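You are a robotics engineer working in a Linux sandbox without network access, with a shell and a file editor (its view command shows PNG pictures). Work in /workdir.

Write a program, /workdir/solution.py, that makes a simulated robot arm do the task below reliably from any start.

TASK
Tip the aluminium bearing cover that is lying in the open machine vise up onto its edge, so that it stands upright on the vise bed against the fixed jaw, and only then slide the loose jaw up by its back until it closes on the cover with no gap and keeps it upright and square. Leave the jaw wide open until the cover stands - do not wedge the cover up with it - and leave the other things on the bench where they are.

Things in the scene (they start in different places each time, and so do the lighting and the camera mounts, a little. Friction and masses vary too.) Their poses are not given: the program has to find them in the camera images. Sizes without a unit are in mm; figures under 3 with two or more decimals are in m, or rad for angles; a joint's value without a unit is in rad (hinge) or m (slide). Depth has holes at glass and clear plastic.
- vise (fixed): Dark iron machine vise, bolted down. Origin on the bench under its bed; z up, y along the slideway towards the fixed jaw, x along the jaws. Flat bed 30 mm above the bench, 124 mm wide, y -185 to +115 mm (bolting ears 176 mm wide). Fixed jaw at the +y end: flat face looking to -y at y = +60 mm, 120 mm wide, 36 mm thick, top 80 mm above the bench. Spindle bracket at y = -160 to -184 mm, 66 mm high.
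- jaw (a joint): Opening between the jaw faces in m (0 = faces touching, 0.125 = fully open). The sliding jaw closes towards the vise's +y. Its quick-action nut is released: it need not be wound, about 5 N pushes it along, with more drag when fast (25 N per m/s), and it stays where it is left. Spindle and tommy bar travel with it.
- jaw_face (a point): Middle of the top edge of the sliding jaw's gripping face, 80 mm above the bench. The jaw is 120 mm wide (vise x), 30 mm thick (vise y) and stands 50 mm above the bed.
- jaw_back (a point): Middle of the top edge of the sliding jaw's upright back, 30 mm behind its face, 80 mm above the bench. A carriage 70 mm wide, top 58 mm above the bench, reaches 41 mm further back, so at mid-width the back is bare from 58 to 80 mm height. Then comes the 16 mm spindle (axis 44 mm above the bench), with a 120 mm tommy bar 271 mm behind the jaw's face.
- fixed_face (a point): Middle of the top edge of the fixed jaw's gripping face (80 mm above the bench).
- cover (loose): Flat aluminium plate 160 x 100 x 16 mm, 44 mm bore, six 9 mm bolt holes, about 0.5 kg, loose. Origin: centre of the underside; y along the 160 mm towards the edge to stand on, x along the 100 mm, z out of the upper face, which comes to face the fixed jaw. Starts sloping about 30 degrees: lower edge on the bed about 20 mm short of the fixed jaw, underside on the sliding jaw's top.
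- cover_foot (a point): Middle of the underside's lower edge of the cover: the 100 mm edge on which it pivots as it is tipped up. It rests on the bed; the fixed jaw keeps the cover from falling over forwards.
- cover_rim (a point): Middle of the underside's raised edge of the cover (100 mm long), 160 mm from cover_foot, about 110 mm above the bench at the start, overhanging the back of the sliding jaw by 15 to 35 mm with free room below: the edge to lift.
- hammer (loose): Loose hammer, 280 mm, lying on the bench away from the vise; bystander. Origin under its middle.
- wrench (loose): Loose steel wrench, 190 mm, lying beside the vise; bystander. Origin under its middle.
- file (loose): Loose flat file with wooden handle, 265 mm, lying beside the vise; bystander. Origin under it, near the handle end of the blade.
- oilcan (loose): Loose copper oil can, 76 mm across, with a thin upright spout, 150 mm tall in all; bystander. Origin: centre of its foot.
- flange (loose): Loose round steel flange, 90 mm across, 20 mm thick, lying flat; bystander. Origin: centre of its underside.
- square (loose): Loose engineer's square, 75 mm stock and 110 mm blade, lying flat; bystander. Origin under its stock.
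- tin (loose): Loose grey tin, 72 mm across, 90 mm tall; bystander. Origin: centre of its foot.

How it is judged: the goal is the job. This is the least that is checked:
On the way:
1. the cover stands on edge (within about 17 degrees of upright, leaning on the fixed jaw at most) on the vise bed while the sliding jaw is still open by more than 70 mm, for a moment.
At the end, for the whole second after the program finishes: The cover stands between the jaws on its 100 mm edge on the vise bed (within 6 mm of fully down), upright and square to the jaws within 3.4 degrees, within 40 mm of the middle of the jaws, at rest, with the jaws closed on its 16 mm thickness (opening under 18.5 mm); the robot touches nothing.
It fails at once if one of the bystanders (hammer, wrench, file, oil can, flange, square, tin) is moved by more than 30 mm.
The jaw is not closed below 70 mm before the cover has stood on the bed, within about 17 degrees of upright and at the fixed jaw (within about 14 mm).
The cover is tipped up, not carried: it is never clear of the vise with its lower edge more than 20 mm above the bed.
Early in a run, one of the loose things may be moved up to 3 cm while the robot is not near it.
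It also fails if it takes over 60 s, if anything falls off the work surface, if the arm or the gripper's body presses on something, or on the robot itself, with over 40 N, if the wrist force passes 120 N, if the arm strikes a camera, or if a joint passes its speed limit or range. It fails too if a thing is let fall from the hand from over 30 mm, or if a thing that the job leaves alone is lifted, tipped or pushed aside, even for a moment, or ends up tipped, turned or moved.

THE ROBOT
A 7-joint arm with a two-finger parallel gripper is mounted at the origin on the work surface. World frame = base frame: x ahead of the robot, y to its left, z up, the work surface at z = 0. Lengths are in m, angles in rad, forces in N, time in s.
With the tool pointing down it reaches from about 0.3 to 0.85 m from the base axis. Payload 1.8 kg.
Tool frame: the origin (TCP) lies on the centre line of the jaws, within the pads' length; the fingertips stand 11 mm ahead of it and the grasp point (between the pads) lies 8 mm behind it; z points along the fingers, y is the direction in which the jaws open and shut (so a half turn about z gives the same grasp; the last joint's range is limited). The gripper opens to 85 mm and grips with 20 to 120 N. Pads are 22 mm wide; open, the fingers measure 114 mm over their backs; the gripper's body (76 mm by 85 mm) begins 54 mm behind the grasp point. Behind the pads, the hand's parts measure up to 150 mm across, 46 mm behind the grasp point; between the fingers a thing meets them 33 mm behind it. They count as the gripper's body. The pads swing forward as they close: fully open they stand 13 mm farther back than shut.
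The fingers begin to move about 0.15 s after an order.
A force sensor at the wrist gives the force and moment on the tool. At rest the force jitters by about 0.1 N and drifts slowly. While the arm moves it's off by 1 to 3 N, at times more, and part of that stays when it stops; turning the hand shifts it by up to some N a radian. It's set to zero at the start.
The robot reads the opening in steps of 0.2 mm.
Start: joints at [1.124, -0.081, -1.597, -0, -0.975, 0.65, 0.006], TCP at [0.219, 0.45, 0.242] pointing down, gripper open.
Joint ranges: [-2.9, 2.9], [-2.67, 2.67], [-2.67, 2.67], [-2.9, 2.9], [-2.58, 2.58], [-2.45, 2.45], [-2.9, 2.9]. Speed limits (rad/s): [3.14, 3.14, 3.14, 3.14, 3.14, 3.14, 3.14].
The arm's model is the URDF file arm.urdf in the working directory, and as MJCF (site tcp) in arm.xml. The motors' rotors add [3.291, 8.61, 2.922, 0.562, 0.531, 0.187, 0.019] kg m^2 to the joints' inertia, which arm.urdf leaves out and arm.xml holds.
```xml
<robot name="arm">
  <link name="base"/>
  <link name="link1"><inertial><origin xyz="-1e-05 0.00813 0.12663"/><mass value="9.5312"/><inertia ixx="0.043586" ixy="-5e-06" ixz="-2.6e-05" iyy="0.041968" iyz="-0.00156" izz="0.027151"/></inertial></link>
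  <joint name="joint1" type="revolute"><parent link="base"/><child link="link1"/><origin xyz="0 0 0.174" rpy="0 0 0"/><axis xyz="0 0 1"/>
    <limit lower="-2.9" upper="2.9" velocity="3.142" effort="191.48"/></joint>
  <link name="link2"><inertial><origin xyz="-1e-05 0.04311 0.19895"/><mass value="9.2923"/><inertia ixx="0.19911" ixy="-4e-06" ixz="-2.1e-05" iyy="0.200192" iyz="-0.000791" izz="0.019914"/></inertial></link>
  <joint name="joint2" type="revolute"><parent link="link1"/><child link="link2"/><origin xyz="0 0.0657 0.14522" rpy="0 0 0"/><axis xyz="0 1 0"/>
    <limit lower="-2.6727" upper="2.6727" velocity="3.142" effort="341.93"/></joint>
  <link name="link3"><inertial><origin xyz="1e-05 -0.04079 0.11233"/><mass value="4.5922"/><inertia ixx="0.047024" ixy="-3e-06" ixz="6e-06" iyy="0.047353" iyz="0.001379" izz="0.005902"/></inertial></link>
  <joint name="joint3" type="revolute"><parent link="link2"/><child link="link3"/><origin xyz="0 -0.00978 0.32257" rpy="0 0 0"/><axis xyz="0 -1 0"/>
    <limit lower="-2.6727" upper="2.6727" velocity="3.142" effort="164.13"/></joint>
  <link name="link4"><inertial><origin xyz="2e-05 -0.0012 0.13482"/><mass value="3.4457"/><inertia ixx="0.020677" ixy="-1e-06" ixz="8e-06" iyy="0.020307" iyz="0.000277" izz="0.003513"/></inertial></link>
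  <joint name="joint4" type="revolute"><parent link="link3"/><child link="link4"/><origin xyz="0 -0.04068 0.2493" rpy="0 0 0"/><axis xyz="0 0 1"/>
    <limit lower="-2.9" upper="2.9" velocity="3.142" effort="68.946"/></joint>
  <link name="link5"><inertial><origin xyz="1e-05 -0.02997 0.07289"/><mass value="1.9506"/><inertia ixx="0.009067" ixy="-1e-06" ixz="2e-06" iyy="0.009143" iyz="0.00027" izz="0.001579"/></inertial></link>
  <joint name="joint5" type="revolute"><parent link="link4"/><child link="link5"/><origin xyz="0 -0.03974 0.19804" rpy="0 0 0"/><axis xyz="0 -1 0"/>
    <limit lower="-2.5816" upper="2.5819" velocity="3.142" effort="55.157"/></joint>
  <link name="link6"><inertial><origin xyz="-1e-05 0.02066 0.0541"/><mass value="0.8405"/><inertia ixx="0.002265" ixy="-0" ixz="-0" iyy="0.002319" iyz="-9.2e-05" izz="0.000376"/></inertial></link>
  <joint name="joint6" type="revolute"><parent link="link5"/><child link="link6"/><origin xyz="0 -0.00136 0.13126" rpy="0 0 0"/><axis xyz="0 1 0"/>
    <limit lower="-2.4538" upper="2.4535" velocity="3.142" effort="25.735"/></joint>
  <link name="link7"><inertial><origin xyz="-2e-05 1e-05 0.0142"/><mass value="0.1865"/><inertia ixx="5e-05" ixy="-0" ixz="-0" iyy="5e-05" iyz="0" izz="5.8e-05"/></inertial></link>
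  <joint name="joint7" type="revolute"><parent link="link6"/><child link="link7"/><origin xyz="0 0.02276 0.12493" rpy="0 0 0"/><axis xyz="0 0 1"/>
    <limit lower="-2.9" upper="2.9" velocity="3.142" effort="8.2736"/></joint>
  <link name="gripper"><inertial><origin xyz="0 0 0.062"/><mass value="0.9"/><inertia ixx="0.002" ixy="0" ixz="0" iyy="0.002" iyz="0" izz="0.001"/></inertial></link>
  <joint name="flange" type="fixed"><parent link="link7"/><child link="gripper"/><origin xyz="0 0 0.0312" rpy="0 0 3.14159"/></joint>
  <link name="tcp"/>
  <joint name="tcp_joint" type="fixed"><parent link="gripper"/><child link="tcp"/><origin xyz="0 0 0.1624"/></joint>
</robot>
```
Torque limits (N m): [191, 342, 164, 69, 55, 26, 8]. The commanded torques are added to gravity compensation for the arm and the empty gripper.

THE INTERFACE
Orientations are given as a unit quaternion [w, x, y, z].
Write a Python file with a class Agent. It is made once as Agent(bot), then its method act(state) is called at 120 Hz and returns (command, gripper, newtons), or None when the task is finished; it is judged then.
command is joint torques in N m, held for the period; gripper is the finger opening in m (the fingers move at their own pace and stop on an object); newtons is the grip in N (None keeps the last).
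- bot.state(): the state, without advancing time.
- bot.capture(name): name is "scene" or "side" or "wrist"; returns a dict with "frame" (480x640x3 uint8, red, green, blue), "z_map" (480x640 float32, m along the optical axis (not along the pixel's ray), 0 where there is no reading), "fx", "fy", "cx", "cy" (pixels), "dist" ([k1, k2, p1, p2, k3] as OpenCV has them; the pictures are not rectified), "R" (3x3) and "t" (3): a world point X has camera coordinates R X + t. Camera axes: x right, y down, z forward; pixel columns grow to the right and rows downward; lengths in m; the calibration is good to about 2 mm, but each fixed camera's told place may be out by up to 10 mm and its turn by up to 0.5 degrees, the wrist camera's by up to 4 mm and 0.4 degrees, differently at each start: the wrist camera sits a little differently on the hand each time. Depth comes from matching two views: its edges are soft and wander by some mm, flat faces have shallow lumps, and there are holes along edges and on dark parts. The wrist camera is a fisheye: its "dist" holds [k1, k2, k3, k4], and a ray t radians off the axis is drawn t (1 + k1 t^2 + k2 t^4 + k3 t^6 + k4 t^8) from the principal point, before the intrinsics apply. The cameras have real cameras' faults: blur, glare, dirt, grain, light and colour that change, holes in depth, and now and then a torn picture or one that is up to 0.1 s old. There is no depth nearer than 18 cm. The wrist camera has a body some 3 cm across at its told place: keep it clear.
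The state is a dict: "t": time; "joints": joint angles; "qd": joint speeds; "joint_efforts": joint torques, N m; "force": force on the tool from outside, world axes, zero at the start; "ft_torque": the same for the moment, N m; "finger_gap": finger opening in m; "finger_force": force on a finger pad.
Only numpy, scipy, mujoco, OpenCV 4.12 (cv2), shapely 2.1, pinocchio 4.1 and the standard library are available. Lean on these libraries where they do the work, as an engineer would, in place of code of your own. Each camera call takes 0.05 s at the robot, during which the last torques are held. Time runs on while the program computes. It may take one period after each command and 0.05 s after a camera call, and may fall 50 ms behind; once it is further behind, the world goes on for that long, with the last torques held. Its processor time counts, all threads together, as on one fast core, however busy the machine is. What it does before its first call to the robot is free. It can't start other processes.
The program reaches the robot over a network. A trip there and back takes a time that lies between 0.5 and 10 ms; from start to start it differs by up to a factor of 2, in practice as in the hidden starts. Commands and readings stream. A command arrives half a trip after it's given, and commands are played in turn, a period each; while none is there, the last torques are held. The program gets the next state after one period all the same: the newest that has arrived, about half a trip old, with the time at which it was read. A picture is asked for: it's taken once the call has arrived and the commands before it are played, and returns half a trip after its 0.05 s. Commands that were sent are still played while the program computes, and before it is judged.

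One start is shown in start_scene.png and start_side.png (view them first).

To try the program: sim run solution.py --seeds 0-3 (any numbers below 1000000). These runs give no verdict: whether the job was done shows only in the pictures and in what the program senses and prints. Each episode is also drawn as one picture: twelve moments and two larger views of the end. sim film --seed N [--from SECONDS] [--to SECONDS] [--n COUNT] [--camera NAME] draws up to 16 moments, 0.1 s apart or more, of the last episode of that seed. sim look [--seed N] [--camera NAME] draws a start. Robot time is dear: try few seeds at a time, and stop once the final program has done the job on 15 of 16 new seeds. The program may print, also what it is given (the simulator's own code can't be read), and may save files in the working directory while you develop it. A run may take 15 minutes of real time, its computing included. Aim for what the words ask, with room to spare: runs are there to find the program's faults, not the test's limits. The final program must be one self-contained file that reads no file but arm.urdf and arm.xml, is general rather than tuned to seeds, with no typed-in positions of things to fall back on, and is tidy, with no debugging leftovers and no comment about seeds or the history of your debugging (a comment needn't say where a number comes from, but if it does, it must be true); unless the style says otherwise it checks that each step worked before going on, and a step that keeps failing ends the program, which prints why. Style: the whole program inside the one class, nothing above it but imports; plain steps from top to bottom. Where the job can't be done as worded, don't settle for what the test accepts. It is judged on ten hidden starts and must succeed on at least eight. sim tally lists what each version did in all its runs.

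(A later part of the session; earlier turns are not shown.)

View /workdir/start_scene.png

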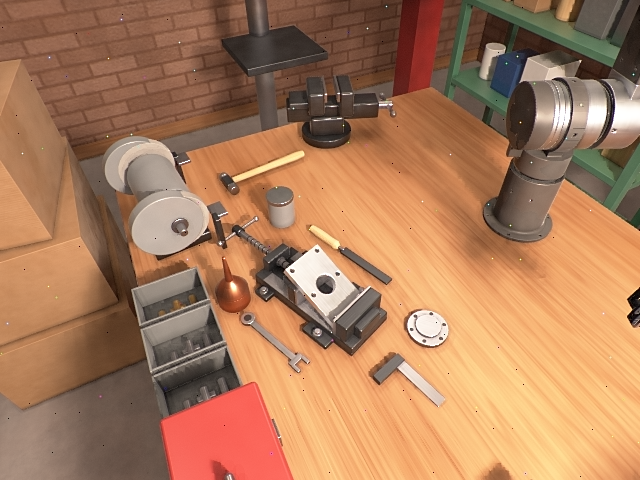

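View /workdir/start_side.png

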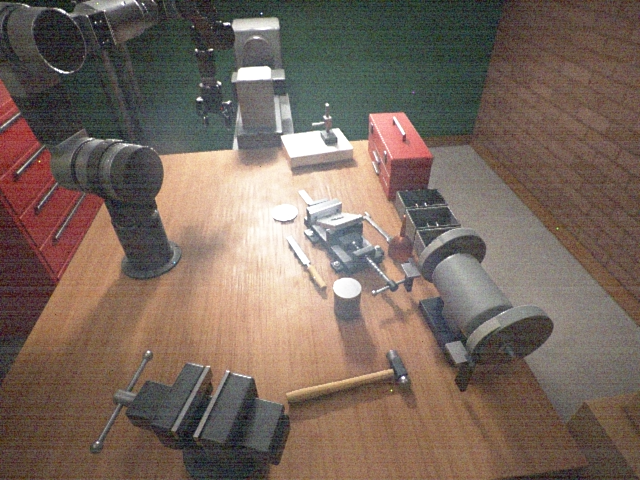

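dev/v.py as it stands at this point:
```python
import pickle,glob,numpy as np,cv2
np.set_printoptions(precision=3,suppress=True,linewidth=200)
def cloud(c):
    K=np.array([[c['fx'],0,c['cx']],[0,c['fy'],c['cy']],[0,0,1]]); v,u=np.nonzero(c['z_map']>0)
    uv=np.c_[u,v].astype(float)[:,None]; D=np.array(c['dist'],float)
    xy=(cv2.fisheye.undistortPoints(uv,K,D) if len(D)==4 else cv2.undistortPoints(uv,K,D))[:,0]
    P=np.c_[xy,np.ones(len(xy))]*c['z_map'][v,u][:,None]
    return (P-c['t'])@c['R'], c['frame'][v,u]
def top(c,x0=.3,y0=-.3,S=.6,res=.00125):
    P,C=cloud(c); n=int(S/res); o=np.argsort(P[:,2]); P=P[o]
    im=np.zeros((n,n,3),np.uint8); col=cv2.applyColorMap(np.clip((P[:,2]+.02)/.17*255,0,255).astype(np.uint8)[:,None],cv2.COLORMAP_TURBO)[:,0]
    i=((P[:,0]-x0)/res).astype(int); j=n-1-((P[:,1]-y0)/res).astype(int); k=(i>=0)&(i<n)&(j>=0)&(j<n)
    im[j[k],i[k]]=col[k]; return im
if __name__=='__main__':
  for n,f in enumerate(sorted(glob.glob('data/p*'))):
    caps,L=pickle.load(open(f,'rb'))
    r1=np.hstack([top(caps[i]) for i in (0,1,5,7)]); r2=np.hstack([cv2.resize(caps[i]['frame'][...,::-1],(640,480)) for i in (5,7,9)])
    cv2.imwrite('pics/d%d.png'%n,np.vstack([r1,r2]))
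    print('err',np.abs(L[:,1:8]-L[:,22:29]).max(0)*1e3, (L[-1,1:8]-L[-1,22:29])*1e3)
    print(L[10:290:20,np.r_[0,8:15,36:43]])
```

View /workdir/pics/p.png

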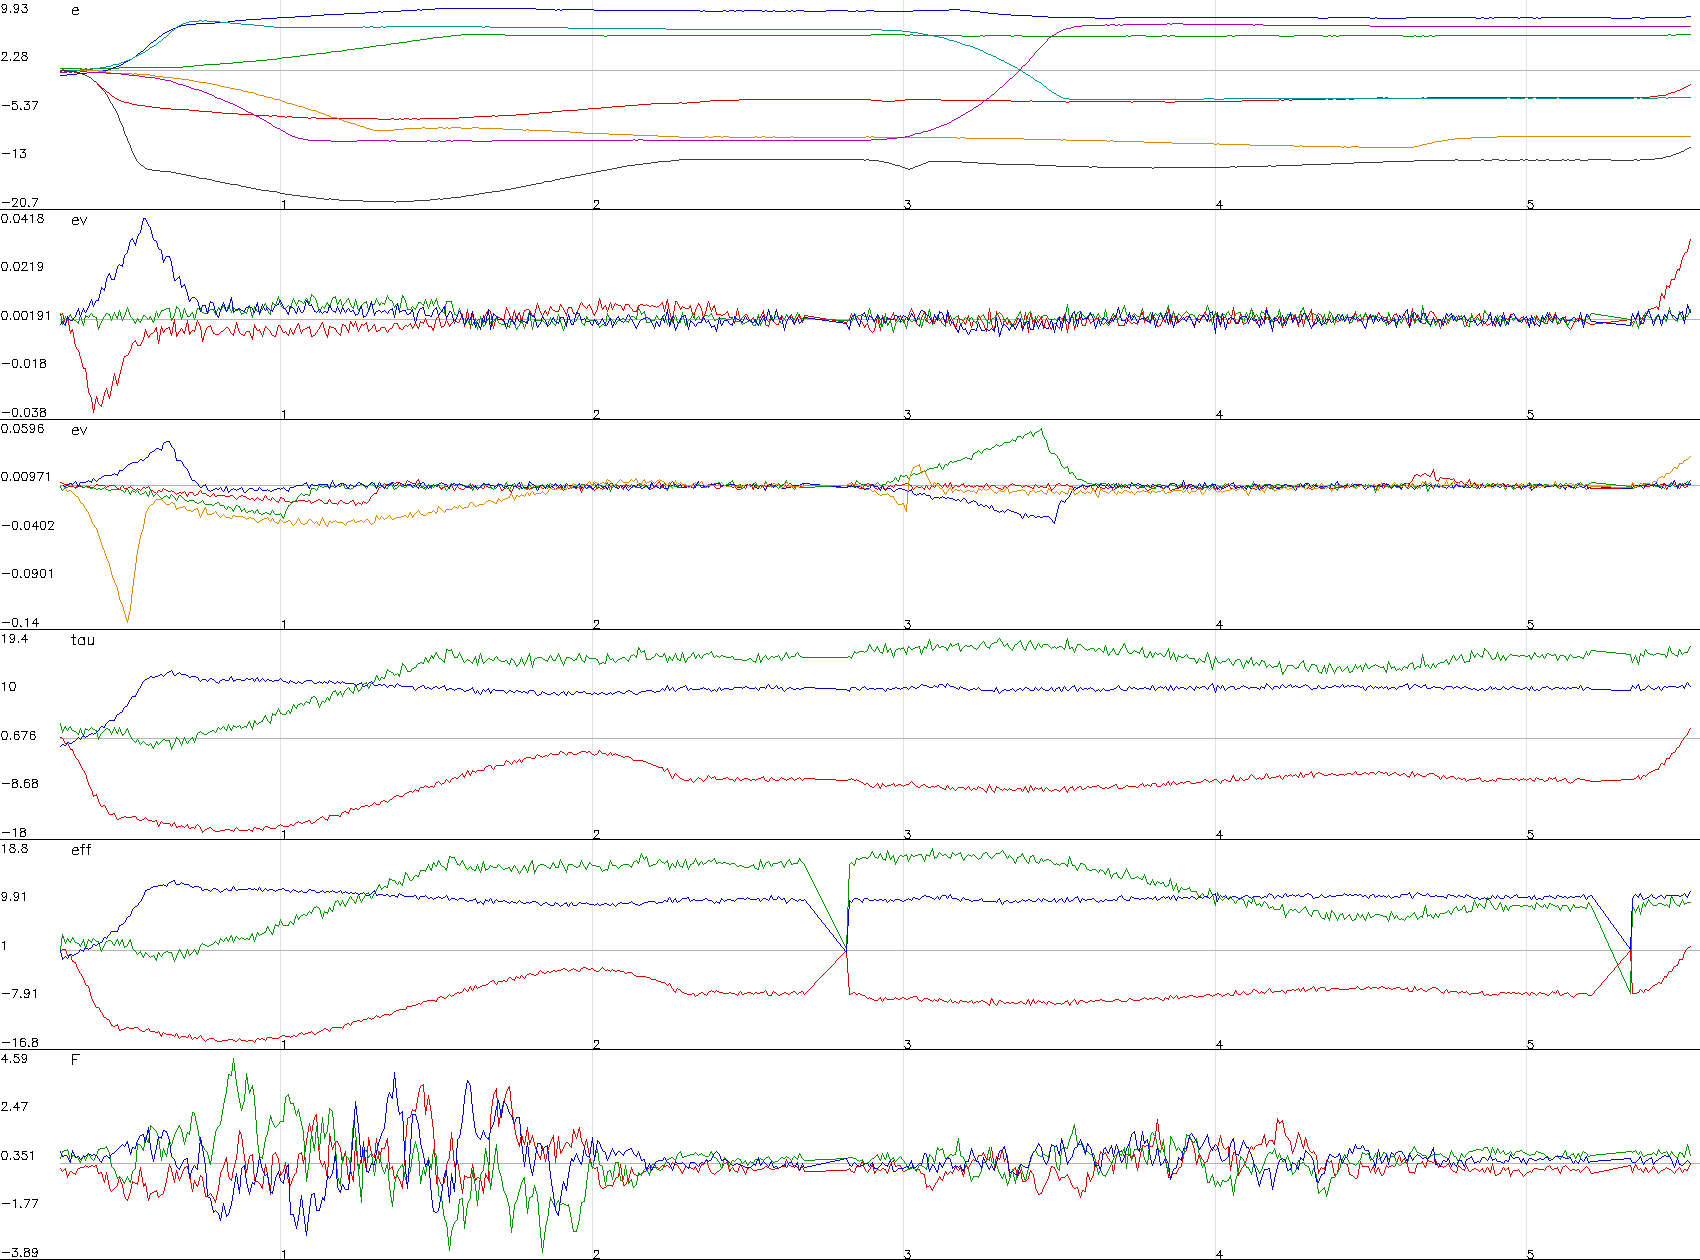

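```bash
cd /workdir; cat > solution.py <<'E'
import cv2
import mujoco
import numpy as np
from scipy.optimize import least_squares
from scipy.spatial.transform import Rotation


class Agent:
    """Stands the bearing cover up against the fixed jaw, then slides the loose jaw onto it.

    The steps are generators that yield one command per period; do_job lists them in order.
    Lengths are in m, and poses are in the vise's frame unless they are called world.
    """

    # Vise and cover
    BED_Z, JAW_Z, FIXED_Y, JAW_THICKNESS = 0.030, 0.080, 0.060, 0.030
    LENGTH, WIDTH, THICKNESS = 0.160, 0.100, 0.016
    UPRIGHT = np.pi / 2

    # Hand
    TIP_AHEAD, PAD_WIDTH = 0.011, 0.022
    PINCH_OPENING, PINCH_DEPTH, PINCH_FORCE = 0.042, 0.019, 70.0
    PUSH_LEAN, PUSH_Z = np.radians(18), 0.0725

    # Arm
    DT = 1 / 120
    STIFFNESS, DAMPING = 300.0, 30.0
    WRIST_STIFFNESS = np.array([0, 0, 0, 0, 60, 60, 15])
    WRIST_DAMPING = np.array([0, 0, 0, 0, 1, 1, 0.15])
    DRY_FRICTION = np.array([8.0, 15.0, 9.5, 2.5, 2.4, 0.92, 0.35])
    VISCOUS_FRICTION = np.array([5.0, 5.0, 2.0, 0.5, 0.5, 0.2, 0.2])

    class Failed(Exception):
        """The job cannot go on; the message says why."""

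    def __init__(self, bot):
        self.bot = bot
        self.model = mujoco.MjModel.from_xml_path("arm.xml")
        self.model.opt.gravity[:] = 0
        self.data = mujoco.MjData(self.model)
        self.opening, self.grip = self.PINCH_OPENING, self.PINCH_FORCE
        self.force, self.force_zero = np.zeros(3), np.zeros(3)
        self.steps = self.do_job()

    def act(self, state):
        self.state = state
        self.force += 0.25 * (state["force"] - self.force)
        try:
            return next(self.steps), self.opening, self.grip
        except StopIteration:
            return None
        except self.Failed as reason:
            print(f"Stopped at {state['t']:.1f} s: {reason}")
            return None

    # ------------------------------------------------------------------ the job

    def do_job(self):
        self.q_ref, self.qd_ref = np.array(self.state["joints"]), np.zeros(7)
        self.q_home = self.q_ref.copy()

        yield from self.find_vise()
        seen = yield from self.look(standing=False)

        for _ in range(2):
            if (yield from self.pinch_rim(seen)):
                yield from self.tip_up(seen)
                yield from self.seat_on_fixed_jaw()
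                yield from self.let_go()
                seen = yield from self.look(standing=True)
                break
            seen = yield from self.look(standing=False)
        else:
            raise self.Failed("the fingers did not get hold of the cover's rim")
        self.check_standing(seen)

        for _ in range(2):
            closed = yield from self.push_jaw(seen)
            seen = yield from self.look(standing=True)
            self.check_standing(seen)
            if closed and seen["opening"] < self.THICKNESS + 0.006:
                print(f"Done at {self.state['t']:.1f} s: the cover stands clamped in the vise")
                return
        raise self.Failed(f"the jaw is still open by {seen['opening'] * 1000:.0f} mm")

    def find_vise(self):
        """Find the vise roughly with the two fixed cameras."""
        for _ in range(3):
            points = yield from self.scan(["scene", "side"])
            self.vise, match = self.match_vise(points)
            if match > 0.3:
                return
        raise self.Failed("the fixed cameras do not show a vise with the cover in it")

    def look(self, standing):
        """Measure vise, jaw and cover from above with the wrist camera."""
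        y, z = (0.052, 0.280) if standing else (-0.020, 0.240)
        down = self.pinch_pose(np.zeros(3), self.UPRIGHT)[1]
        yield from self.move([0.082, y - 0.020, z], down)
        for _ in range(3):
            points = yield from self.scan(["wrist"] * 3)
            seen = self.fit_scene(self.level(points), standing)
            if seen["fit"] > 0.7 and seen["cover_seen"] > 0.4:
                self.vise = seen["vise"]
                return seen
        raise self.Failed(f"the wrist camera does not show the cover {'standing' if standing else 'lying'} in the vise")

    def pinch_rim(self, seen):
        """Slide the fingers over the raised rim and shut them. True if they hold the plate."""
        self.opening, self.grip = self.PINCH_OPENING, self.PINCH_FORCE
        self.foot = seen["foot"].copy()
        grasp, turn = self.pinch_pose(self.foot, seen["tilt"], seen["skew"])
        ready = grasp - 0.040 * turn[:, 2]
        above = ready + [0, 0, 0.070]
        yield from self.move(above, turn)
        yield from self.move(ready, turn)
        yield from self.tare()
        if (yield from self.move(grasp, turn, speed=0.04, force_limit=8.0)):
            self.opening = 0.0
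            for _ in range(120):
                self.give_way()
                yield self.servo(*self.pinch_pose(self.foot, seen["tilt"], seen["skew"]))
            if self.holds_cover():
                return True
        print("The rim was missed; backing out to look again")
        self.opening = self.PINCH_OPENING
        yield from self.hold(0.7)
        yield from self.move(ready, turn, speed=0.06)
        yield from self.move(above + [0, 0, 0.040], turn)
        return False

    def tip_up(self, seen):
        """Swing the cover upright about its foot, which stays on the bed, and square it to the jaws."""
        for share in self.ramp(4.5):
            self.give_way()
            self.foot[0] = (1 - share) * seen["foot"][0]
            tilt = seen["tilt"] + share * (self.UPRIGHT - seen["tilt"])
            yield self.servo(*self.pinch_pose(self.foot, tilt, (1 - share) * seen["skew"]))
            if not self.holds_cover():
                raise self.Failed("the cover slipped out of the fingers")
            if np.linalg.norm(self.load()) > 45:
                raise self.Failed("the cover jams while it is tipped up")

    def seat_on_fixed_jaw(self):
        """Slide the standing cover along the bed until it bears on the fixed jaw, then ease off."""
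        while self.load()[1] > -9.0:
            if self.foot[1] > self.FIXED_Y - self.THICKNESS + 0.012:
                raise self.Failed("the cover does not meet the fixed jaw")
            self.foot[1] += 0.005 * self.DT
            self.give_way(along=False)
            yield self.servo(*self.pinch_pose(self.foot, self.UPRIGHT))
        for _ in range(90):
            self.foot[1] += (self.load()[1] + 2.0) / 1500 * self.DT
            self.give_way(along=False)
            yield self.servo(*self.pinch_pose(self.foot, self.UPRIGHT))

    def let_go(self):
        """Open the fingers and lift them clear of the standing cover."""
        self.opening = self.PINCH_OPENING
        yield from self.hold(0.8)
        if self.state["finger_gap"] < self.PINCH_OPENING - 0.006:
            raise self.Failed("the fingers do not open")
        place, turn = self.pinch_pose(self.foot, self.UPRIGHT)
        yield from self.move(place + [0, 0, 0.055], turn, speed=0.08)

    def check_standing(self, seen):
        lean = seen["top_y"] - (self.FIXED_Y - self.THICKNESS / 2)
        if abs(lean) > 0.007 or abs(seen["skew"]) > np.radians(5) or abs(seen["foot"][0]) > 0.030:
            raise self.Failed("the cover does not stand square against the fixed jaw")

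    def push_jaw(self, seen):
        """Push the jaw by its back with shut fingers. True if it stopped hard where the cover is."""
        self.opening = 0.0
        turn = Rotation.from_euler("x", self.PUSH_LEAN).as_matrix() @ np.array([[0, -1, 0], [-1, 0, 0], [0, 0, -1]])
        leading_corner = turn @ [-self.PAD_WIDTH / 2, 0, self.TIP_AHEAD]

        def place(y, z=self.PUSH_Z):
            return np.array([0, y, z]) - leading_corner

        y = self.FIXED_Y - seen["opening"] - self.JAW_THICKNESS - 0.014
        y_closed = self.FIXED_Y - self.THICKNESS - self.JAW_THICKNESS
        yield from self.move(place(y - 0.020, 0.230), turn)
        yield from self.move(place(y, 0.105), turn)
        yield from self.tare()
        closed = False
        if (yield from self.move(place(y), turn, speed=0.04, force_limit=10.0)):
            speed = 0.0
            while y < y_closed + 0.010 and self.load()[1] > -25.0:
                speed = min(speed + 0.1 * self.DT, np.clip(2 * (y_closed - 0.004 - y), 0.005, 0.040))
                y += speed * self.DT
                yield self.servo(place(y), turn)
            closed = self.load()[1] <= -25.0 and y > y_closed - 0.006
            yield from self.hold(0.3)
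            yield from self.move(place(y - 0.012, 0.078), turn, speed=0.04)
        yield from self.move(place(y - 0.035, 0.260), turn)
        self.opening = self.PINCH_OPENING
        return closed

    # ------------------------------------------------------------------ holding the cover

    def cover_axes(self, tilt, skew):
        """Columns: across the cover, from its rim to its foot, and out of its upper face."""
        return Rotation.from_euler("xz", [-tilt, skew]).as_matrix()

    def pinch_pose(self, foot, tilt, skew=0.0):
        """Tool pose for pinching the rim of a cover whose foot is at the given place."""
        across, down, out = self.cover_axes(tilt, skew).T
        reach = self.LENGTH - self.PINCH_DEPTH + self.TIP_AHEAD
        return foot - reach * down + self.THICKNESS / 2 * out, np.column_stack([-across, out, down])

    def holds_cover(self):
        return abs(self.state["finger_gap"] - self.THICKNESS) < 0.004

    def give_way(self, along=True):
        """Shift the pivot so that the foot rests lightly on the bed and is not forced along it."""
        _, push, lift = self.load()
        self.foot[2] += np.clip((lift - 1.0) / 1500, -0.01, 0.01) * self.DT
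        if along:
            self.foot[1] += np.clip((push - np.clip(push, -3.0, 3.0)) / 1500, -0.01, 0.01) * self.DT

    def tare(self):
        yield from self.hold(0.3)
        self.force_zero = self.force.copy()

    def load(self):
        """Force on the tool since the last tare, in the vise's axes."""
        return (self.force - self.force_zero) @ self.frame(self.vise)[1]

    # ------------------------------------------------------------------ moving the arm

    def ramp(self, duration):
        """Minimum-jerk shares from 0 to 1, one per period."""
        u = np.linspace(0, 1, int(duration / self.DT) + 1)[1:]
        return u**3 * (10 - 15 * u + 6 * u**2)

    def move(self, place, turn, speed=0.22, force_limit=None):
        """Move the tool in a straight line. False if it met more than force_limit on the way."""
        start, start_turn = self.reference_pose()
        shift = np.asarray(place) - start
        swing = Rotation.from_matrix(turn @ start_turn.T).as_rotvec()
        for share in self.ramp(max(0.7, np.linalg.norm(shift) / speed, np.linalg.norm(swing) / 0.75)):
            yield self.servo(start + share * shift, Rotation.from_rotvec(share * swing).as_matrix() @ start_turn)
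            if force_limit and np.linalg.norm(self.load()) > force_limit:
                return False
            if np.linalg.norm(self.force) > 50:
                raise self.Failed("the hand ran into something")
        return True

    def hold(self, duration):
        for _ in range(int(duration / self.DT)):
            yield self.track(self.q_ref)

    def servo(self, place, turn):
        """Torques for one period that take the tool towards a nearby pose."""
        origin, axes = self.frame(self.vise)
        now, now_turn, jacobian = self.kinematics(self.q_ref)
        error = np.r_[origin + axes @ place - now, Rotation.from_matrix(axes @ turn @ now_turn.T).as_rotvec()]
        inverse = jacobian.T @ np.linalg.inv(jacobian @ jacobian.T + 1e-5 * np.eye(6))
        step = inverse @ error
        homeward = (self.q_home - self.q_ref) * [0, 1, 1, 0.3, 1, 1, 0]
        step += np.linalg.norm(step) * (homeward - inverse @ jacobian @ homeward)
        step /= max(1.0, np.abs(step).max() / (2.0 * self.DT))
        if np.any(np.abs(self.q_ref + step) > self.model.jnt_range[:, 1] - 0.05) or np.linalg.norm(error[:3]) > 0.02:
            raise self.Failed("the arm cannot reach the vise")
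        return self.track(self.q_ref + step)

    def track(self, q_ref):
        """Computed-torque tracking of the joint reference, with the joints' friction fed forward."""
        qd_ref = (q_ref - self.q_ref) / self.DT
        qdd_ref = np.clip((qd_ref - self.qd_ref) / self.DT, -6, 6)
        error, speed_error = self.q_ref - self.state["joints"], qd_ref - self.state["qd"]
        self.q_ref, self.qd_ref = q_ref, qd_ref
        self.data.qpos[:], self.data.qvel[:] = self.state["joints"], qd_ref
        self.data.qacc[:] = qdd_ref + self.STIFFNESS * error + self.DAMPING * speed_error
        mujoco.mj_inverse(self.model, self.data)
        friction = 0.95 * self.DRY_FRICTION * np.tanh((qd_ref + 8 * error) / 0.006) + self.VISCOUS_FRICTION * qd_ref
        return self.data.qfrc_inverse + friction + self.WRIST_STIFFNESS * error + self.WRIST_DAMPING * speed_error

    def kinematics(self, q):
        """World position, orientation and Jacobian of the tool."""
        self.data.qpos[:] = q
        mujoco.mj_kinematics(self.model, self.data)
        mujoco.mj_comPos(self.model, self.data)
        tcp, jacobian = self.data.site("tcp"), np.zeros((6, 7))
        mujoco.mj_jacSite(self.model, self.data, jacobian[:3], jacobian[3:], tcp.id)
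        return tcp.xpos.copy(), tcp.xmat.reshape(3, 3).copy(), jacobian

    def reference_pose(self):
        origin, axes = self.frame(self.vise)
        place, turn, _ = self.kinematics(self.q_ref)
        return (place - origin) @ axes, axes.T @ turn

    def frame(self, vise):
        """World origin and axes of a vise at (x, y, yaw)."""
        cos, sin = np.cos(vise[2]), np.sin(vise[2])
        return np.array([vise[0], vise[1], 0]), np.array([[cos, -sin, 0], [sin, cos, 0], [0, 0, 1]])

    # ------------------------------------------------------------------ seeing

    def scan(self, cameras):
        """World points from one picture per named camera, taken with the arm at rest."""
        yield from self.hold(0.25)
        yield np.zeros(7)  # Held while the pictures are taken and worked on: friction keeps the arm still.
        return np.vstack([self.unproject(self.bot.capture(name)) for name in cameras])

    def unproject(self, shot):
        rows, cols = 2 * np.argwhere(shot["z_map"][::2, ::2] > 0).T
        if len(rows) == 0:
            return np.zeros((0, 3))
        intrinsics = np.array([[shot["fx"], 0, shot["cx"]], [0, shot["fy"], shot["cy"]], [0, 0, 1]])
        distortion = np.array(shot["dist"], float)
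        undistort = cv2.fisheye.undistortPoints if len(distortion) == 4 else cv2.undistortPoints
        rays = undistort(np.column_stack([cols, rows]).astype(float)[:, None], intrinsics, distortion)[:, 0]
        points = np.column_stack([rays, np.ones(len(rays))]) * shot["z_map"][rows, cols, None]
        return (points - shot["t"]) @ shot["R"]

    def level(self, points):
        """Take the camera's error in height and tilt out of the points, using the bench around the vise."""
        points = points[np.linalg.norm(points[:, :2] - self.vise[:2], axis=1) < 0.26]
        terms = np.column_stack([points[:, :2], np.ones(len(points))])
        plane = np.zeros(3)
        for band in (0.008, 0.004, 0.002):
            bench = np.abs(points[:, 2] - terms @ plane) < band
            plane = np.linalg.lstsq(terms[bench], points[bench, 2], rcond=None)[0]
        return points - np.outer(terms @ plane, [0, 0, 1])

    def box_distance(self, points, half_width, y_range, z_range):
        """Signed distance to a box that is centred on x = 0."""
        x, y, z = points.T
        beyond = np.array([np.abs(x) - half_width, np.maximum(y_range[0] - y, y - y_range[1]),
                           np.maximum(z_range[0] - z, z - z_range[1])])
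        return np.linalg.norm(np.maximum(beyond, 0), axis=0) + np.minimum(beyond.max(axis=0), 0)

    def part_distances(self, points, opening, foot_x, foot_y, tilt, skew):
        """Signed distances to cover, bed, fixed jaw, sliding jaw, carriage, spindle and bracket."""
        face = self.FIXED_Y - opening
        back = face - self.JAW_THICKNESS
        on_cover = (points - [foot_x, foot_y, self.BED_Z]) @ self.cover_axes(tilt, skew)
        return np.array([
            self.box_distance(on_cover, self.WIDTH / 2, (-self.LENGTH, 0), (0, self.THICKNESS)),
            self.box_distance(points, 0.062, (-0.185, 0.115), (0, self.BED_Z)),
            self.box_distance(points, 0.060, (self.FIXED_Y, self.FIXED_Y + 0.036), (0, self.JAW_Z)),
            self.box_distance(points, 0.060, (back, face), (0, self.JAW_Z)),
            self.box_distance(points, 0.035, (back - 0.041, face), (0, 0.058)),
            self.box_distance(points, 0.008, (face - 0.271, back), (0.036, 0.052)),
            self.box_distance(points, 0.035, (-0.184, -0.160), (0, 0.066)),
        ])

    def typical_layout(self, standing):
        """Jaw opening, and the cover's foot x, foot y, tilt and skew, as the task describes them."""
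        if standing:
            return np.array([0.107, 0, self.FIXED_Y - self.THICKNESS, self.UPRIGHT, 0])
        return np.array([0.107, 0, self.FIXED_Y - 0.020, np.radians(30), 0])

    def match_vise(self, points):
        """Search a height map of the bench for vise and cover at every yaw. Returns (x, y, yaw) and a score up to 1."""
        cell, half, tolerance = 0.006, 36, 0.030
        edges = np.arange(0.0, 1.05, cell), np.arange(-0.75, 0.75, cell)
        points = points[np.abs(points[:, 2]) < 0.3]
        count = np.histogram2d(points[:, 0], points[:, 1], edges)[0]
        total = np.histogram2d(points[:, 0], points[:, 1], edges, weights=points[:, 2])[0]
        count, total = (cv2.GaussianBlur(m.astype(np.float32), (3, 3), 0) for m in (count, total))
        known, height = np.float32(count > 0), total / np.maximum(count, 1e-6)

        span = np.arange(-half, half + 1) * cell
        grid = np.stack(np.meshgrid(span, span, np.arange(0, 0.14, 0.005), indexing="ij"), axis=-1)
        inside = self.part_distances(grid.reshape(-1, 3), *self.typical_layout(False)).min(axis=0) < 0.001
        shape = np.float32((inside.reshape(grid.shape[:3]) * grid[..., 2]).max(axis=2))
        window = np.float32((np.abs(grid[:, :, 0, 0]) < 0.090) & (np.abs(grid[:, :, 0, 1] + 0.035) < 0.165))

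        best = (-np.inf, None)
        for degrees in range(0, 360, 6):
            spin = cv2.getRotationMatrix2D((half, half), degrees, 1)
            mask, model = (cv2.warpAffine(m, spin, shape.shape) for m in (window, shape))
            terms = [(known, tolerance**2 - model**2), (height, 2 * model), (height**2, -1)]
            score = sum(cv2.matchTemplate(m, mask * factor, cv2.TM_CCORR) for m, factor in terms)
            score /= tolerance**2 * mask.sum()
            i, j = np.unravel_index(score.argmax(), score.shape)
            if score[i, j] > best[0]:
                best = score[i, j], [edges[0][i + half] + cell / 2, edges[1][j + half] + cell / 2, np.radians(degrees)]
        return np.array(best[1]), best[0]

    def fit_scene(self, points, standing):
        """Fit the vise's pose, the jaw's opening and the cover's pose to world points."""
        def in_vise(vise):
            origin, axes = self.frame(vise)
            return (points - origin) @ axes

        def distances(values):
            return self.part_distances(in_vise(values[:3]), *values[3:])

        def residuals(values):
            return np.r_[distances(values).min(axis=0), (values - guess) * [0, 0, 0, 0.1, 0.1, 0.5, 0.01, 0.01]]

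        x, y, z = in_vise(self.vise).T
        points = points[(np.abs(x) < 0.080) & (y > -0.200) & (y < 0.125) & (z > 0.024) & (z < 0.210)]
        if len(points) < 500:
            return {"fit": 0.0}
        points = points[np.linspace(0, len(points) - 1, min(len(points), 4000)).astype(int)]

        guess = np.r_[self.vise, self.typical_layout(standing)]
        openings = np.arange(self.THICKNESS, 0.126, 0.005)
        misfit = [np.minimum(np.abs(distances(np.r_[guess[:3], o, guess[4:]]).min(axis=0)), 0.01).sum() for o in openings]
        guess[3] = openings[np.argmin(misfit)]
        values = guess
        for scale in (0.005, 0.002):
            values = least_squares(residuals, values, loss="cauchy", f_scale=scale, max_nfev=15, ftol=1e-4,
                                   x_scale=[1, 1, 10, 1, 1, 1, 10, 10]).x

        opening, foot_x, foot_y, tilt, skew = values[3:]
        foot, axes = np.array([foot_x, foot_y, self.BED_Z]), self.cover_axes(tilt, skew)
        near = distances(values)
        on_cover = in_vise(values[:3])[np.abs(near[0]) < 0.003]
        patches = len(np.unique(np.floor(on_cover[:, :2] / 0.008), axis=0))
        plan_area = self.WIDTH * (self.LENGTH * abs(np.cos(tilt)) + self.THICKNESS * np.sin(tilt))
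        return {"vise": values[:3], "opening": opening, "foot": foot, "tilt": tilt, "skew": skew,
                "top_y": (foot + axes @ [0, -self.LENGTH, self.THICKNESS / 2])[1],
                "fit": np.mean(np.abs(near.min(axis=0)) < 0.004), "cover_seen": patches * 0.008**2 / plan_area}
E
cat > dev/t1.py <<'E'
import sys,time; sys.path[:0]=['dev','.']
from v import *; from solution import *
np.set_printoptions(precision=4)
A=Agent(None)
for f in sorted(glob.glob('data/p*')):
    caps,L=pickle.load(open(f,'rb'))
    for ids in ([0],[1],[0,1]):
        t=time.process_time(); v,s=A.match_vise(np.vstack([A.unproject(caps[i]) for i in ids])); print(ids,v,np.degrees(v[2]),s,time.process_time()-t)
    A.vise=v
    for ids in ([5,6],[7,8],[9,10]):
        t=time.process_time(); s=A.fit_scene(A.level(np.vstack([A.unproject(caps[i]) for i in ids])),False); print({k:np.round(x,4).tolist() for k,x in s.items()},'geo',round(.06-s['foot'][1]+.05/np.tan(s['tilt']),4),round(time.process_time()-t,2))
E
python dev/t1.py
cat > dev/t2.py <<'E'
import sys,time; sys.path[:0]=['dev','.']
from v import *; from solution import *
# kinematic dry run
class K(Agent):
    def find_vise(s):
        s.vise=np.array(s.V); yield from s.hold(.1)
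    def scan(s,c):
        yield from s.hold(.25)
    def level(s,p): return p
    def fit_scene(s,p,st): return dict(vise=s.vise,opening=.107,foot=np.array([0,.04,.03]),tilt=.52,skew=0,top_y=.052,fit=1,cover_seen=1)
    def holds_cover(s): return True
    def seat_on_fixed_jaw(s): yield from s.hold(.1)
    def give_way(s,**k): pass
    def push_jaw(s,seen):
        yield from Agent.push_jaw(s,seen); s.n=1; return True
if __name__=='__main__':
 for V in [(.55,0,0),(.45,-.1,-.6),(.45,.15,.6),(.65,-.1,.5),(.65,.15,-.6),(.65,.15,.5),(.45,-.1,.5),(.45,.15,-.6)]:
    A=K(None); A.V=V; q=np.array([1.124,-0.081,-1.597,0,-0.975,0.65,0.006]); Q=[]; sv=[];zs=[];ct=time.process_time()
    while not hasattr(A,'n'):
        r=A.act(dict(t=len(Q)/120,joints=q,qd=q*0,force=np.zeros(3),finger_gap=.042))
        if r is None: break
        q=A.q_ref; Q.append(q); sv.append(np.linalg.svd(A.kinematics(q)[2])[1][-1]); zs.append(A.data.xpos[3:8].copy())
    Q=np.array(Q); zs=np.array(zs); print(V,len(Q)/120,'sv',round(min(sv),3),'\n lo',Q.min(0),'\n hi',Q.max(0),'\n v',np.abs(np.diff(Q,axis=0)).max(0)*120,'\n zmin',zs[:,:,2].min(0),'j6 at lowest',zs[zs[:,3,2].argmin(),3],(time.process_time()-ct)/len(Q))
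E
python dev/t2.py
```

```text
[0] [ 0.501  -0.003   0.1047] 6.000000000000001 0.56809855 0.427638011
[1] [0.513  0.021  0.1047] 6.000000000000001 0.53223383 0.41864840800000014
[0, 1] [0.507  0.009  0.1047] 6.000000000000001 0.66931707 0.4585150429999998
{'vise': [0.5048, 0.003, 0.0597], 'opening': 0.1054, 'foot': [-0.0005, 0.0509, 0.03], 'tilt': 0.4825, 'skew': 0.006, 'top_y': -0.0871, 'fit': 0.907, 'cover_seen': 0.9525} geo 0.1045 0.25
{'vise': [0.5058, 0.0021, 0.0646], 'opening': 0.1054, 'foot': [-0.0006, 0.0521, 0.03], 'tilt': 0.4841, 'skew': 0.0002, 'top_y': -0.0858, 'fit': 0.9232, 'cover_seen': 1.0863} geo 0.1029 0.23
{'vise': [0.5057, 0.0022, 0.0653], 'opening': 0.1041, 'foot': [-0.0007, 0.0517, 0.03], 'tilt': 0.482, 'skew': -0.0029, 'top_y': -0.0863, 'fit': 0.894, 'cover_seen': 0.6092} geo 0.1038 0.32
[0] [0.549  0.153  0.4189] 24.000000000000004 0.6860032 0.5347616950000003
[1] [0.555  0.159  0.3142] 18.0 0.482821 0.39536565800000023
[0, 1] [0.555  0.159  0.3142] 18.0 0.75163215 0.4458264639999996
{'vise': [0.5461, 0.1585, 0.3601], 'opening': 0.109, 'foot': [-0.0015, 0.0522, 0.03], 'tilt': 0.4797, 'skew': 0.0001, 'top_y': -0.086, 'fit': 0.9348, 'cover_seen': 1.0801} geo 0.1039 0.19
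{'vise': [0.5446, 0.1585, 0.3688], 'opening': 0.1099, 'foot': [0.0013, 0.0523, 0.03], 'tilt': 0.479, 'skew': -0.0126, 'top_y': -0.086, 'fit': 0.9575, 'cover_seen': 1.0969} geo 0.104 0.32
{'vise': [0.545, 0.1575, 0.3625], 'opening': 0.1088, 'foot': [-0.0002, 0.0527, 0.03], 'tilt': 0.4796, 'skew': -0.0031, 'top_y': -0.0855, 'fit': 0.9362, 'cover_seen': 1.0843} geo 0.1034 0.24
[0] [0.519 0.021 5.969] 342.0 0.70869225 0.5051527240000002
[1] [0.537 0.033 5.969] 342.0 0.5980554 0.4081808259999997
[0, 1] [0.525 0.027 5.969] 342.0 0.7310042 0.43392865000000036
{'vise': [0.5268, 0.0137, 5.9606], 'opening': 0.1078, 'foot': [0.0023, 0.0502, 0.03], 'tilt': 0.4703, 'skew': -0.0099, 'top_y': -0.0888, 'fit': 0.9058, 'cover_seen': 1.012} geo 0.1082 0.3
{'vise': [0.5241, 0.0133, 5.9556], 'opening': 0.1078, 'foot': [0.0034, 0.052, 0.03], 'tilt': 0.4712, 'skew': -0.0027, 'top_y': -0.087, 'fit': 0.9178, 'cover_seen': 0.9953} geo 0.1062 0.29
{'vise': [0.5243, 0.0124, 5.9658], 'opening': 0.1053, 'foot': [0.004, 0.0522, 0.03], 'tilt': 0.4708, 'skew': -0.0183, 'top_y': -0.0867, 'fit': 0.8818, 'cover_seen': 0.6748} geo 0.106 0.37
Stopped at 2.2 s: the arm cannot reach the vise
(0.55, 0, 0) 2.225 sv 0.209 
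 lo [ 0.042 -0.202 -1.702  0.    -1.026  0.616 -2.847] 
 hi [ 1.124  0.145 -1.385  0.    -0.885  0.727  0.006] 
 v [0.818 0.641 0.615 0.    0.253 0.227 2.   ] 
 zmin [0.635 0.649 0.657 0.559 0.434] j6 at lowest [ 0.581 -0.002  0.559] 0.0002548557153558053
Stopped at 2.8 s: the arm cannot reach the vise
(0.45, -0.1, -0.6) 2.841666666666667 sv 0.221 
 lo [-0.328 -0.425 -1.868  0.    -1.131  0.568 -2.849] 
 hi [ 1.124 -0.025 -1.55   0.    -0.953  0.664  0.006] 
 v [1.083 0.472 0.372 0.    0.214 0.115 1.939] 
 zmin [0.613 0.645 0.662 0.559 0.434] j6 at lowest [ 0.484 -0.192  0.559] 0.000249733583577713
Stopped at 2.5 s: the arm cannot reach the vise
(0.45, 0.15, 0.6) 2.5 sv 0.22 
 lo [ 0.425 -0.134 -1.644  0.    -0.997  0.634 -2.844] 
 hi [ 1.124 -0.002 -1.528  0.    -0.942  0.673  0.006] 
 v [0.471 0.2   0.183 0.    0.081 0.065 1.878] 
 zmin [0.639 0.653 0.662 0.559 0.434] j6 at lowest [0.492 0.194 0.559] 0.0002567994166666665
Stopped at 2.2 s: the arm cannot reach the vise
(0.65, -0.1, 0.5) 2.25 sv 0.205 
 lo [ 0.097 -0.169 -1.673  0.    -1.012  0.625 -2.847] 
 hi [ 1.124  0.196 -1.331  0.    -0.865  0.75   0.006] 
 v [0.776 0.746 0.782 0.    0.288 0.324 2.   ] 
 zmin [0.636 0.647 0.655 0.559 0.434] j6 at lowest [0.599 0.032 0.559] 0.00024704196666666656
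Stopped at 3.8 s: the arm cannot reach the vise
(0.65, 0.15, -0.6) 3.8 sv 0.171 
 lo [-0.203 -0.115 -1.627 -0.    -0.989  0.502 -2.837] 
 hi [ 1.124  0.483 -1.008  0.49  -0.75   0.899  0.006] 
 v [1.036 0.944 1.4   1.63  0.221 0.932 1.721] 
 zmin [0.605 0.617 0.58  0.488 0.39 ] j6 at lowest [ 0.546 -0.089  0.488] 0.00022703137061403495
Stopped at 2.4 s: the arm cannot reach the vise
(0.65, 0.15, 0.5) 2.3916666666666666 sv 0.18 
 lo [ 0.319 -0.084 -1.6    0.    -0.976  0.649 -2.85 ] 
 hi [ 1.124  0.417 -1.085  0.    -0.778  0.861  0.006] 
 v [0.565 0.53  0.593 0.    0.21  0.288 1.945] 
 zmin [0.614 0.631 0.644 0.559 0.434] j6 at lowest [0.651 0.188 0.559] 0.00018271371428571387
Stopped at 2.0 s: the arm cannot reach the vise
(0.45, -0.1, 0.5) 1.9833333333333334 sv 0.224 
 lo [ 0.316 -0.318 -1.792  0.    -1.079  0.589 -2.28 ] 
 hi [ 1.124 -0.081 -1.597  0.    -0.975  0.65   0.006] 
 v [0.751 0.274 0.223 0.    0.12  0.069 2.   ] 
 zmin [0.626 0.65  0.665 0.559 0.435] j6 at lowest [0.415 0.108 0.559] 0.00018449978571428584
Stopped at 3.1 s: the arm cannot reach the vise
(0.45, 0.15, -0.6) 3.1333333333333333 sv 0.214 
 lo [-0.286 -0.489 -2.032 -0.    -1.046  0.412 -2.848] 
 hi [ 1.124 -0.08  -1.597  0.446 -0.974  0.65   0.006] 
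 v [1.728 1.065 1.221 1.584 0.372 0.601 2.   ] 
 zmin [0.604 0.611 0.599 0.498 0.396] j6 at lowest [ 0.358 -0.077  0.498] 0.0002577852074468089
```

```bash
cd /workdir; cat > dev/t3.py <<'E'
import sys,time; sys.path[:0]=['dev','.']
from v import *; from solution import *
def prof(A,P,s):
    o,R=A.frame(s['vise']); Q=(P-o)@R; im=np.full((640,1400,3),255,np.uint8); f=lambda y,z:(int((y+.21)*4000),int(630-z*4000+60))
    for sel,c in(((abs(Q[:,0])<.045)&(abs(Q[:,0])>.025),(0,0,0)),((abs(Q[:,0])<.06)&(abs(Q[:,0])>.054),(0,160,0))):
        for p in Q[sel]: cv2.circle(im,f(p[1],p[2]),1,c)
    ax=A.cover_axes(s['tilt'],0); C=[s['foot']+ax@[0,a,b] for a,b in[(0,0),(-.16,0),(-.16,.016),(0,.016)]]
    cv2.polylines(im,[np.array([f(*c[1:]) for c in C])],True,(0,0,255))
    for y0,y1,z in[(.06,.096,.08),(.03-s['opening'],.06-s['opening'],.08),(-.011-s['opening'],.03-s['opening'],.058),(-.185,.115,.03),(-.184,-.16,.066)]: cv2.rectangle(im,f(y0,0),f(y1,z),(255,0,0))
    return im
if __name__=='__main__':
  A=Agent(None); ims=[]
  for f in sorted(glob.glob('data/p*'))[:2]:
    caps,L=pickle.load(open(f,'rb'))
    A.vise,s=A.match_vise(np.vstack([A.unproject(caps[i]) for i in (0,1)]))
    P=A.level(np.vstack([A.unproject(caps[i]) for i in (7,8)])); s=A.fit_scene(P,False); ims.append(prof(A,P,s))
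  cv2.imwrite('pics/p.png',np.vstack(ims))
E
python dev/t3.py
```

View /workdir/pics/p.png

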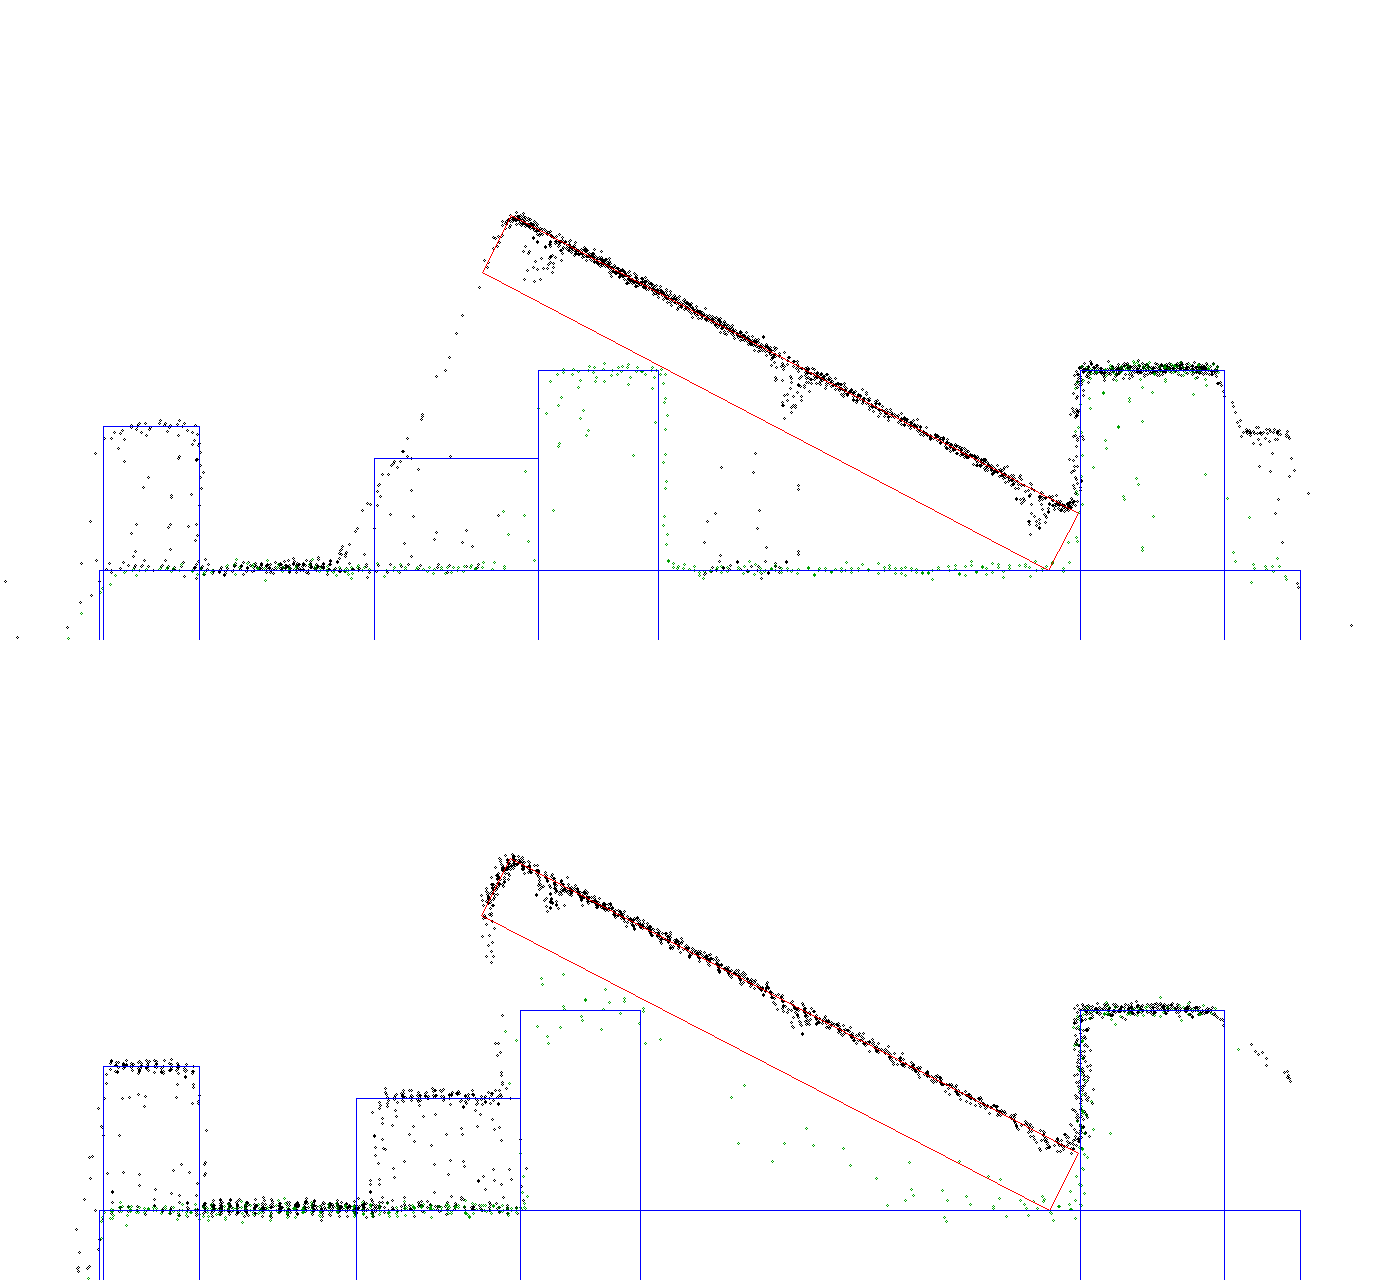

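```bash
cd /workdir; python - <<'E'
s=open('solution.py').read()
def rep(a,b):
    global s
    assert s.count(a)==1,a
    s=s.replace(a,b)
rep("""    PINCH_OPENING, PINCH_DEPTH, PINCH_FORCE = 0.042, 0.019, 70.0
""","""    PINCH_OPENING, PINCH_FORCE = 0.042, 70.0
    PINCH_ASIDE = -0.012  # Off the cover's middle, which keeps the wrist camera nearer the vise's centre line.
    POINTING_DOWN = np.diag([1.0, -1.0, -1.0])
""")
rep("""        down = self.pinch_pose(np.zeros(3), self.UPRIGHT)[1]
        yield from self.move([0.082, y - 0.020, z], down)
""","""        yield from self.move([-0.082, y + 0.020, z], self.POINTING_DOWN)
""")
rep("""        self.foot = seen["foot"].copy()
""","""        self.foot = seen["foot"].copy()
        on_jaw = (self.JAW_Z - self.BED_Z) / np.sin(seen["tilt"]) + self.JAW_THICKNESS * np.cos(seen["tilt"])
        self.pinch_depth = np.clip(self.LENGTH - on_jaw - 0.005, 0.014, 0.024)
""")
rep("self.LENGTH - self.PINCH_DEPTH + self.TIP_AHEAD","self.LENGTH - self.pinch_depth + self.TIP_AHEAD")
rep("""        return foot - reach * down + self.THICKNESS / 2 * out, np.column_stack([-across, out, down])
""","""        place = foot + self.PINCH_ASIDE * across - reach * down + self.THICKNESS / 2 * out
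        return place, np.column_stack([across, -out, down])
""")
rep("""        for share in self.ramp(4.5):
            self.give_way()
            self.foot[0] = (1 - share) * seen["foot"][0]
            tilt = seen["tilt"] + share * (self.UPRIGHT - seen["tilt"])
""","""        drawn_back = 0.0
        for share in self.ramp(4.5):
            tilt = seen["tilt"] + share * (self.UPRIGHT - seen["tilt"])
            # The upper face's lower corner swings forward: draw the foot back to keep it off the fixed jaw.
            room = self.FIXED_Y - seen["foot"][1] - self.THICKNESS * np.sin(seen["tilt"])
            needed = max(0.0, self.THICKNESS * (np.sin(tilt) - np.sin(seen["tilt"])) + 0.005 * share - max(room, 0.0))
            self.foot[:2] = (1 - share) * seen["foot"][0], self.foot[1] - (needed - drawn_back)
            drawn_back = needed
            self.give_way()
""")
rep("np.linalg.norm(swing) / 0.75","np.linalg.norm(swing) / 0.7")
open('solution.py','w').write(s)
E
python dev/t2.py
```

```text
(0.55, 0, 0) 26.708333333333332 sv 0.199 
 lo [-0.75  -0.342 -1.81  -0.    -1.089  0.532 -0.762] 
 hi [ 1.124  0.696 -1.238  0.783 -0.81   1.062  1.331] 
 v [1.094 1.133 0.649 1.024 0.291 0.662 1.048] 
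 zmin [0.567 0.465 0.357 0.254 0.206] j6 at lowest [ 0.522 -0.368  0.254] 0.00023685449578783146
(0.45, -0.1, -0.6) 26.833333333333332 sv 0.219 
 lo [-1.275 -0.53  -2.013 -0.    -1.184  0.352 -0.816] 
 hi [ 1.124  0.226 -1.597  0.802 -0.892  0.787  1.638] 
 v [1.751 1.083 0.593 1.209 0.377 0.536 1.723] 
 zmin [0.598 0.494 0.359 0.255 0.206] j6 at lowest [ 0.219 -0.387  0.255] 0.00023961257267080742
(0.45, 0.15, 0.6) 26.108333333333334 sv 0.191 
 lo [-0.367 -0.434 -1.852 -0.    -1.157  0.521 -0.906] 
 hi [ 1.124  0.759 -1.128  0.652 -0.859  1.204  1.054] 
 v [0.99  1.401 0.946 0.798 0.341 0.849 0.874] 
 zmin [0.553 0.465 0.366 0.256 0.206] j6 at lowest [ 0.633 -0.17   0.256] 0.00027315187168847754
Stopped at 4.8 s: the arm cannot reach the vise
(0.65, -0.1, 0.5) 4.75 sv 0.004 
 lo [-0.503 -0.308 -1.784 -0.    -1.073  0.592 -0.856] 
 hi [ 1.124  1.461  0.007  0.663 -0.042  2.328  0.006] 
 v [0.967 1.775 1.898 0.866 2.    2.    0.601] 
 zmin [0.354 0.383 0.382 0.392 0.327] j6 at lowest [ 0.788 -0.432  0.392] 0.0002564237701754384
(0.65, 0.15, -0.6) 26.833333333333332 sv 0.174 
 lo [-0.603 -0.156 -2.074 -0.    -0.982  0.313 -0.56 ] 
 hi [ 1.124  0.498 -1.025  1.184 -0.666  0.91   2.206] 
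 v [1.346 0.784 1.093 1.673 0.315 0.791 1.999] 
 zmin [0.603 0.486 0.336 0.252 0.206] j6 at lowest [ 0.421 -0.141  0.252] 0.00026630459999999986
(0.65, 0.15, 0.5) 26.616666666666667 sv 0.093 
 lo [-0.308 -0.145 -1.654 -0.    -1.002  0.631 -0.642] 
 hi [ 1.124  1.248 -0.433  0.855 -0.566  1.626  1.151] 
 v [0.842 1.327 1.203 0.971 0.474 1.174 1.006] 
 zmin [0.422 0.389 0.326 0.252 0.206] j6 at lowest [ 0.805 -0.186  0.252] 0.0002661948994990606
(0.45, -0.1, 0.5) 27.141666666666666 sv 0.15 
 lo [-0.687 -0.587 -1.969 -0.    -1.216  0.509 -1.064] 
 hi [ 1.124  0.996 -0.761  0.509 -0.841  1.523  0.689] 
 v [1.234 1.605 1.357 0.53  0.352 1.206 1.061] 
 zmin [0.495 0.442 0.369 0.259 0.206] j6 at lowest [ 0.597 -0.436  0.259] 0.0002655604322996622
(0.45, 0.15, -0.6) 26.833333333333332 sv 0.138 
 lo [-1.053 -0.845 -2.537 -0.    -1.295  0.145 -0.665] 
 hi [ 1.124 -0.024 -1.534  0.973 -0.848  0.682  2.243] 
 v [2.    1.347 1.054 1.444 0.455 0.659 2.   ] 
 zmin [0.533 0.48  0.341 0.253 0.206] j6 at lowest [ 0.22  -0.14   0.253] 0.0002659819816770186
```

```bash
cd /workdir; cat solution.py > dev/survey.py; cat >> dev/survey.py <<'E'

import pickle
Base=Agent
class Agent(Base):
    def do_job(s):
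        yield np.zeros(7)
        C=[s.bot.capture(n) for n in('scene','side')]
        v,m=s.match_vise(np.vstack([s.unproject(c) for c in C])); print('V %.3f %.3f %.0f match %.2f'%(v[0],v[1],(np.degrees(v[2])+180)%360-180,m))
        pickle.dump((v,C),open('data/s_%.3f_%.3f.pkl'%(v[0],v[1]),'wb'))
E
sim run dev/survey.py --seeds 10-29 | grep -E "V |rror"
```

```text
    V 0.591 0.009 -18 match 0.72
    V 0.513 0.051 -24 match 0.66
    V 0.519 0.159 -18 match 0.68
    V 0.585 0.141 -12 match 0.70
    V 0.579 0.033 18 match 0.74
    V 0.561 0.135 -24 match 0.71
    V 0.555 0.045 -6 match 0.70
    V 0.585 -0.009 -6 match 0.70
    V 0.537 0.111 -18 match 0.67
    V 0.537 0.165 -18 match 0.60
    V 0.519 0.051 6 match 0.67
    V 0.579 0.087 -18 match 0.73
    V 0.531 -0.003 6 match 0.72
    V 0.561 0.087 -18 match 0.66
    V 0.531 0.045 6 match 0.71
    V 0.513 -0.045 -6 match 0.71
    V 0.549 0.003 12 match 0.69
    V 0.573 0.027 -6 match 0.65
    V 0.579 0.159 -24 match 0.66
    V 0.507 0.063 -12 match 0.67
```

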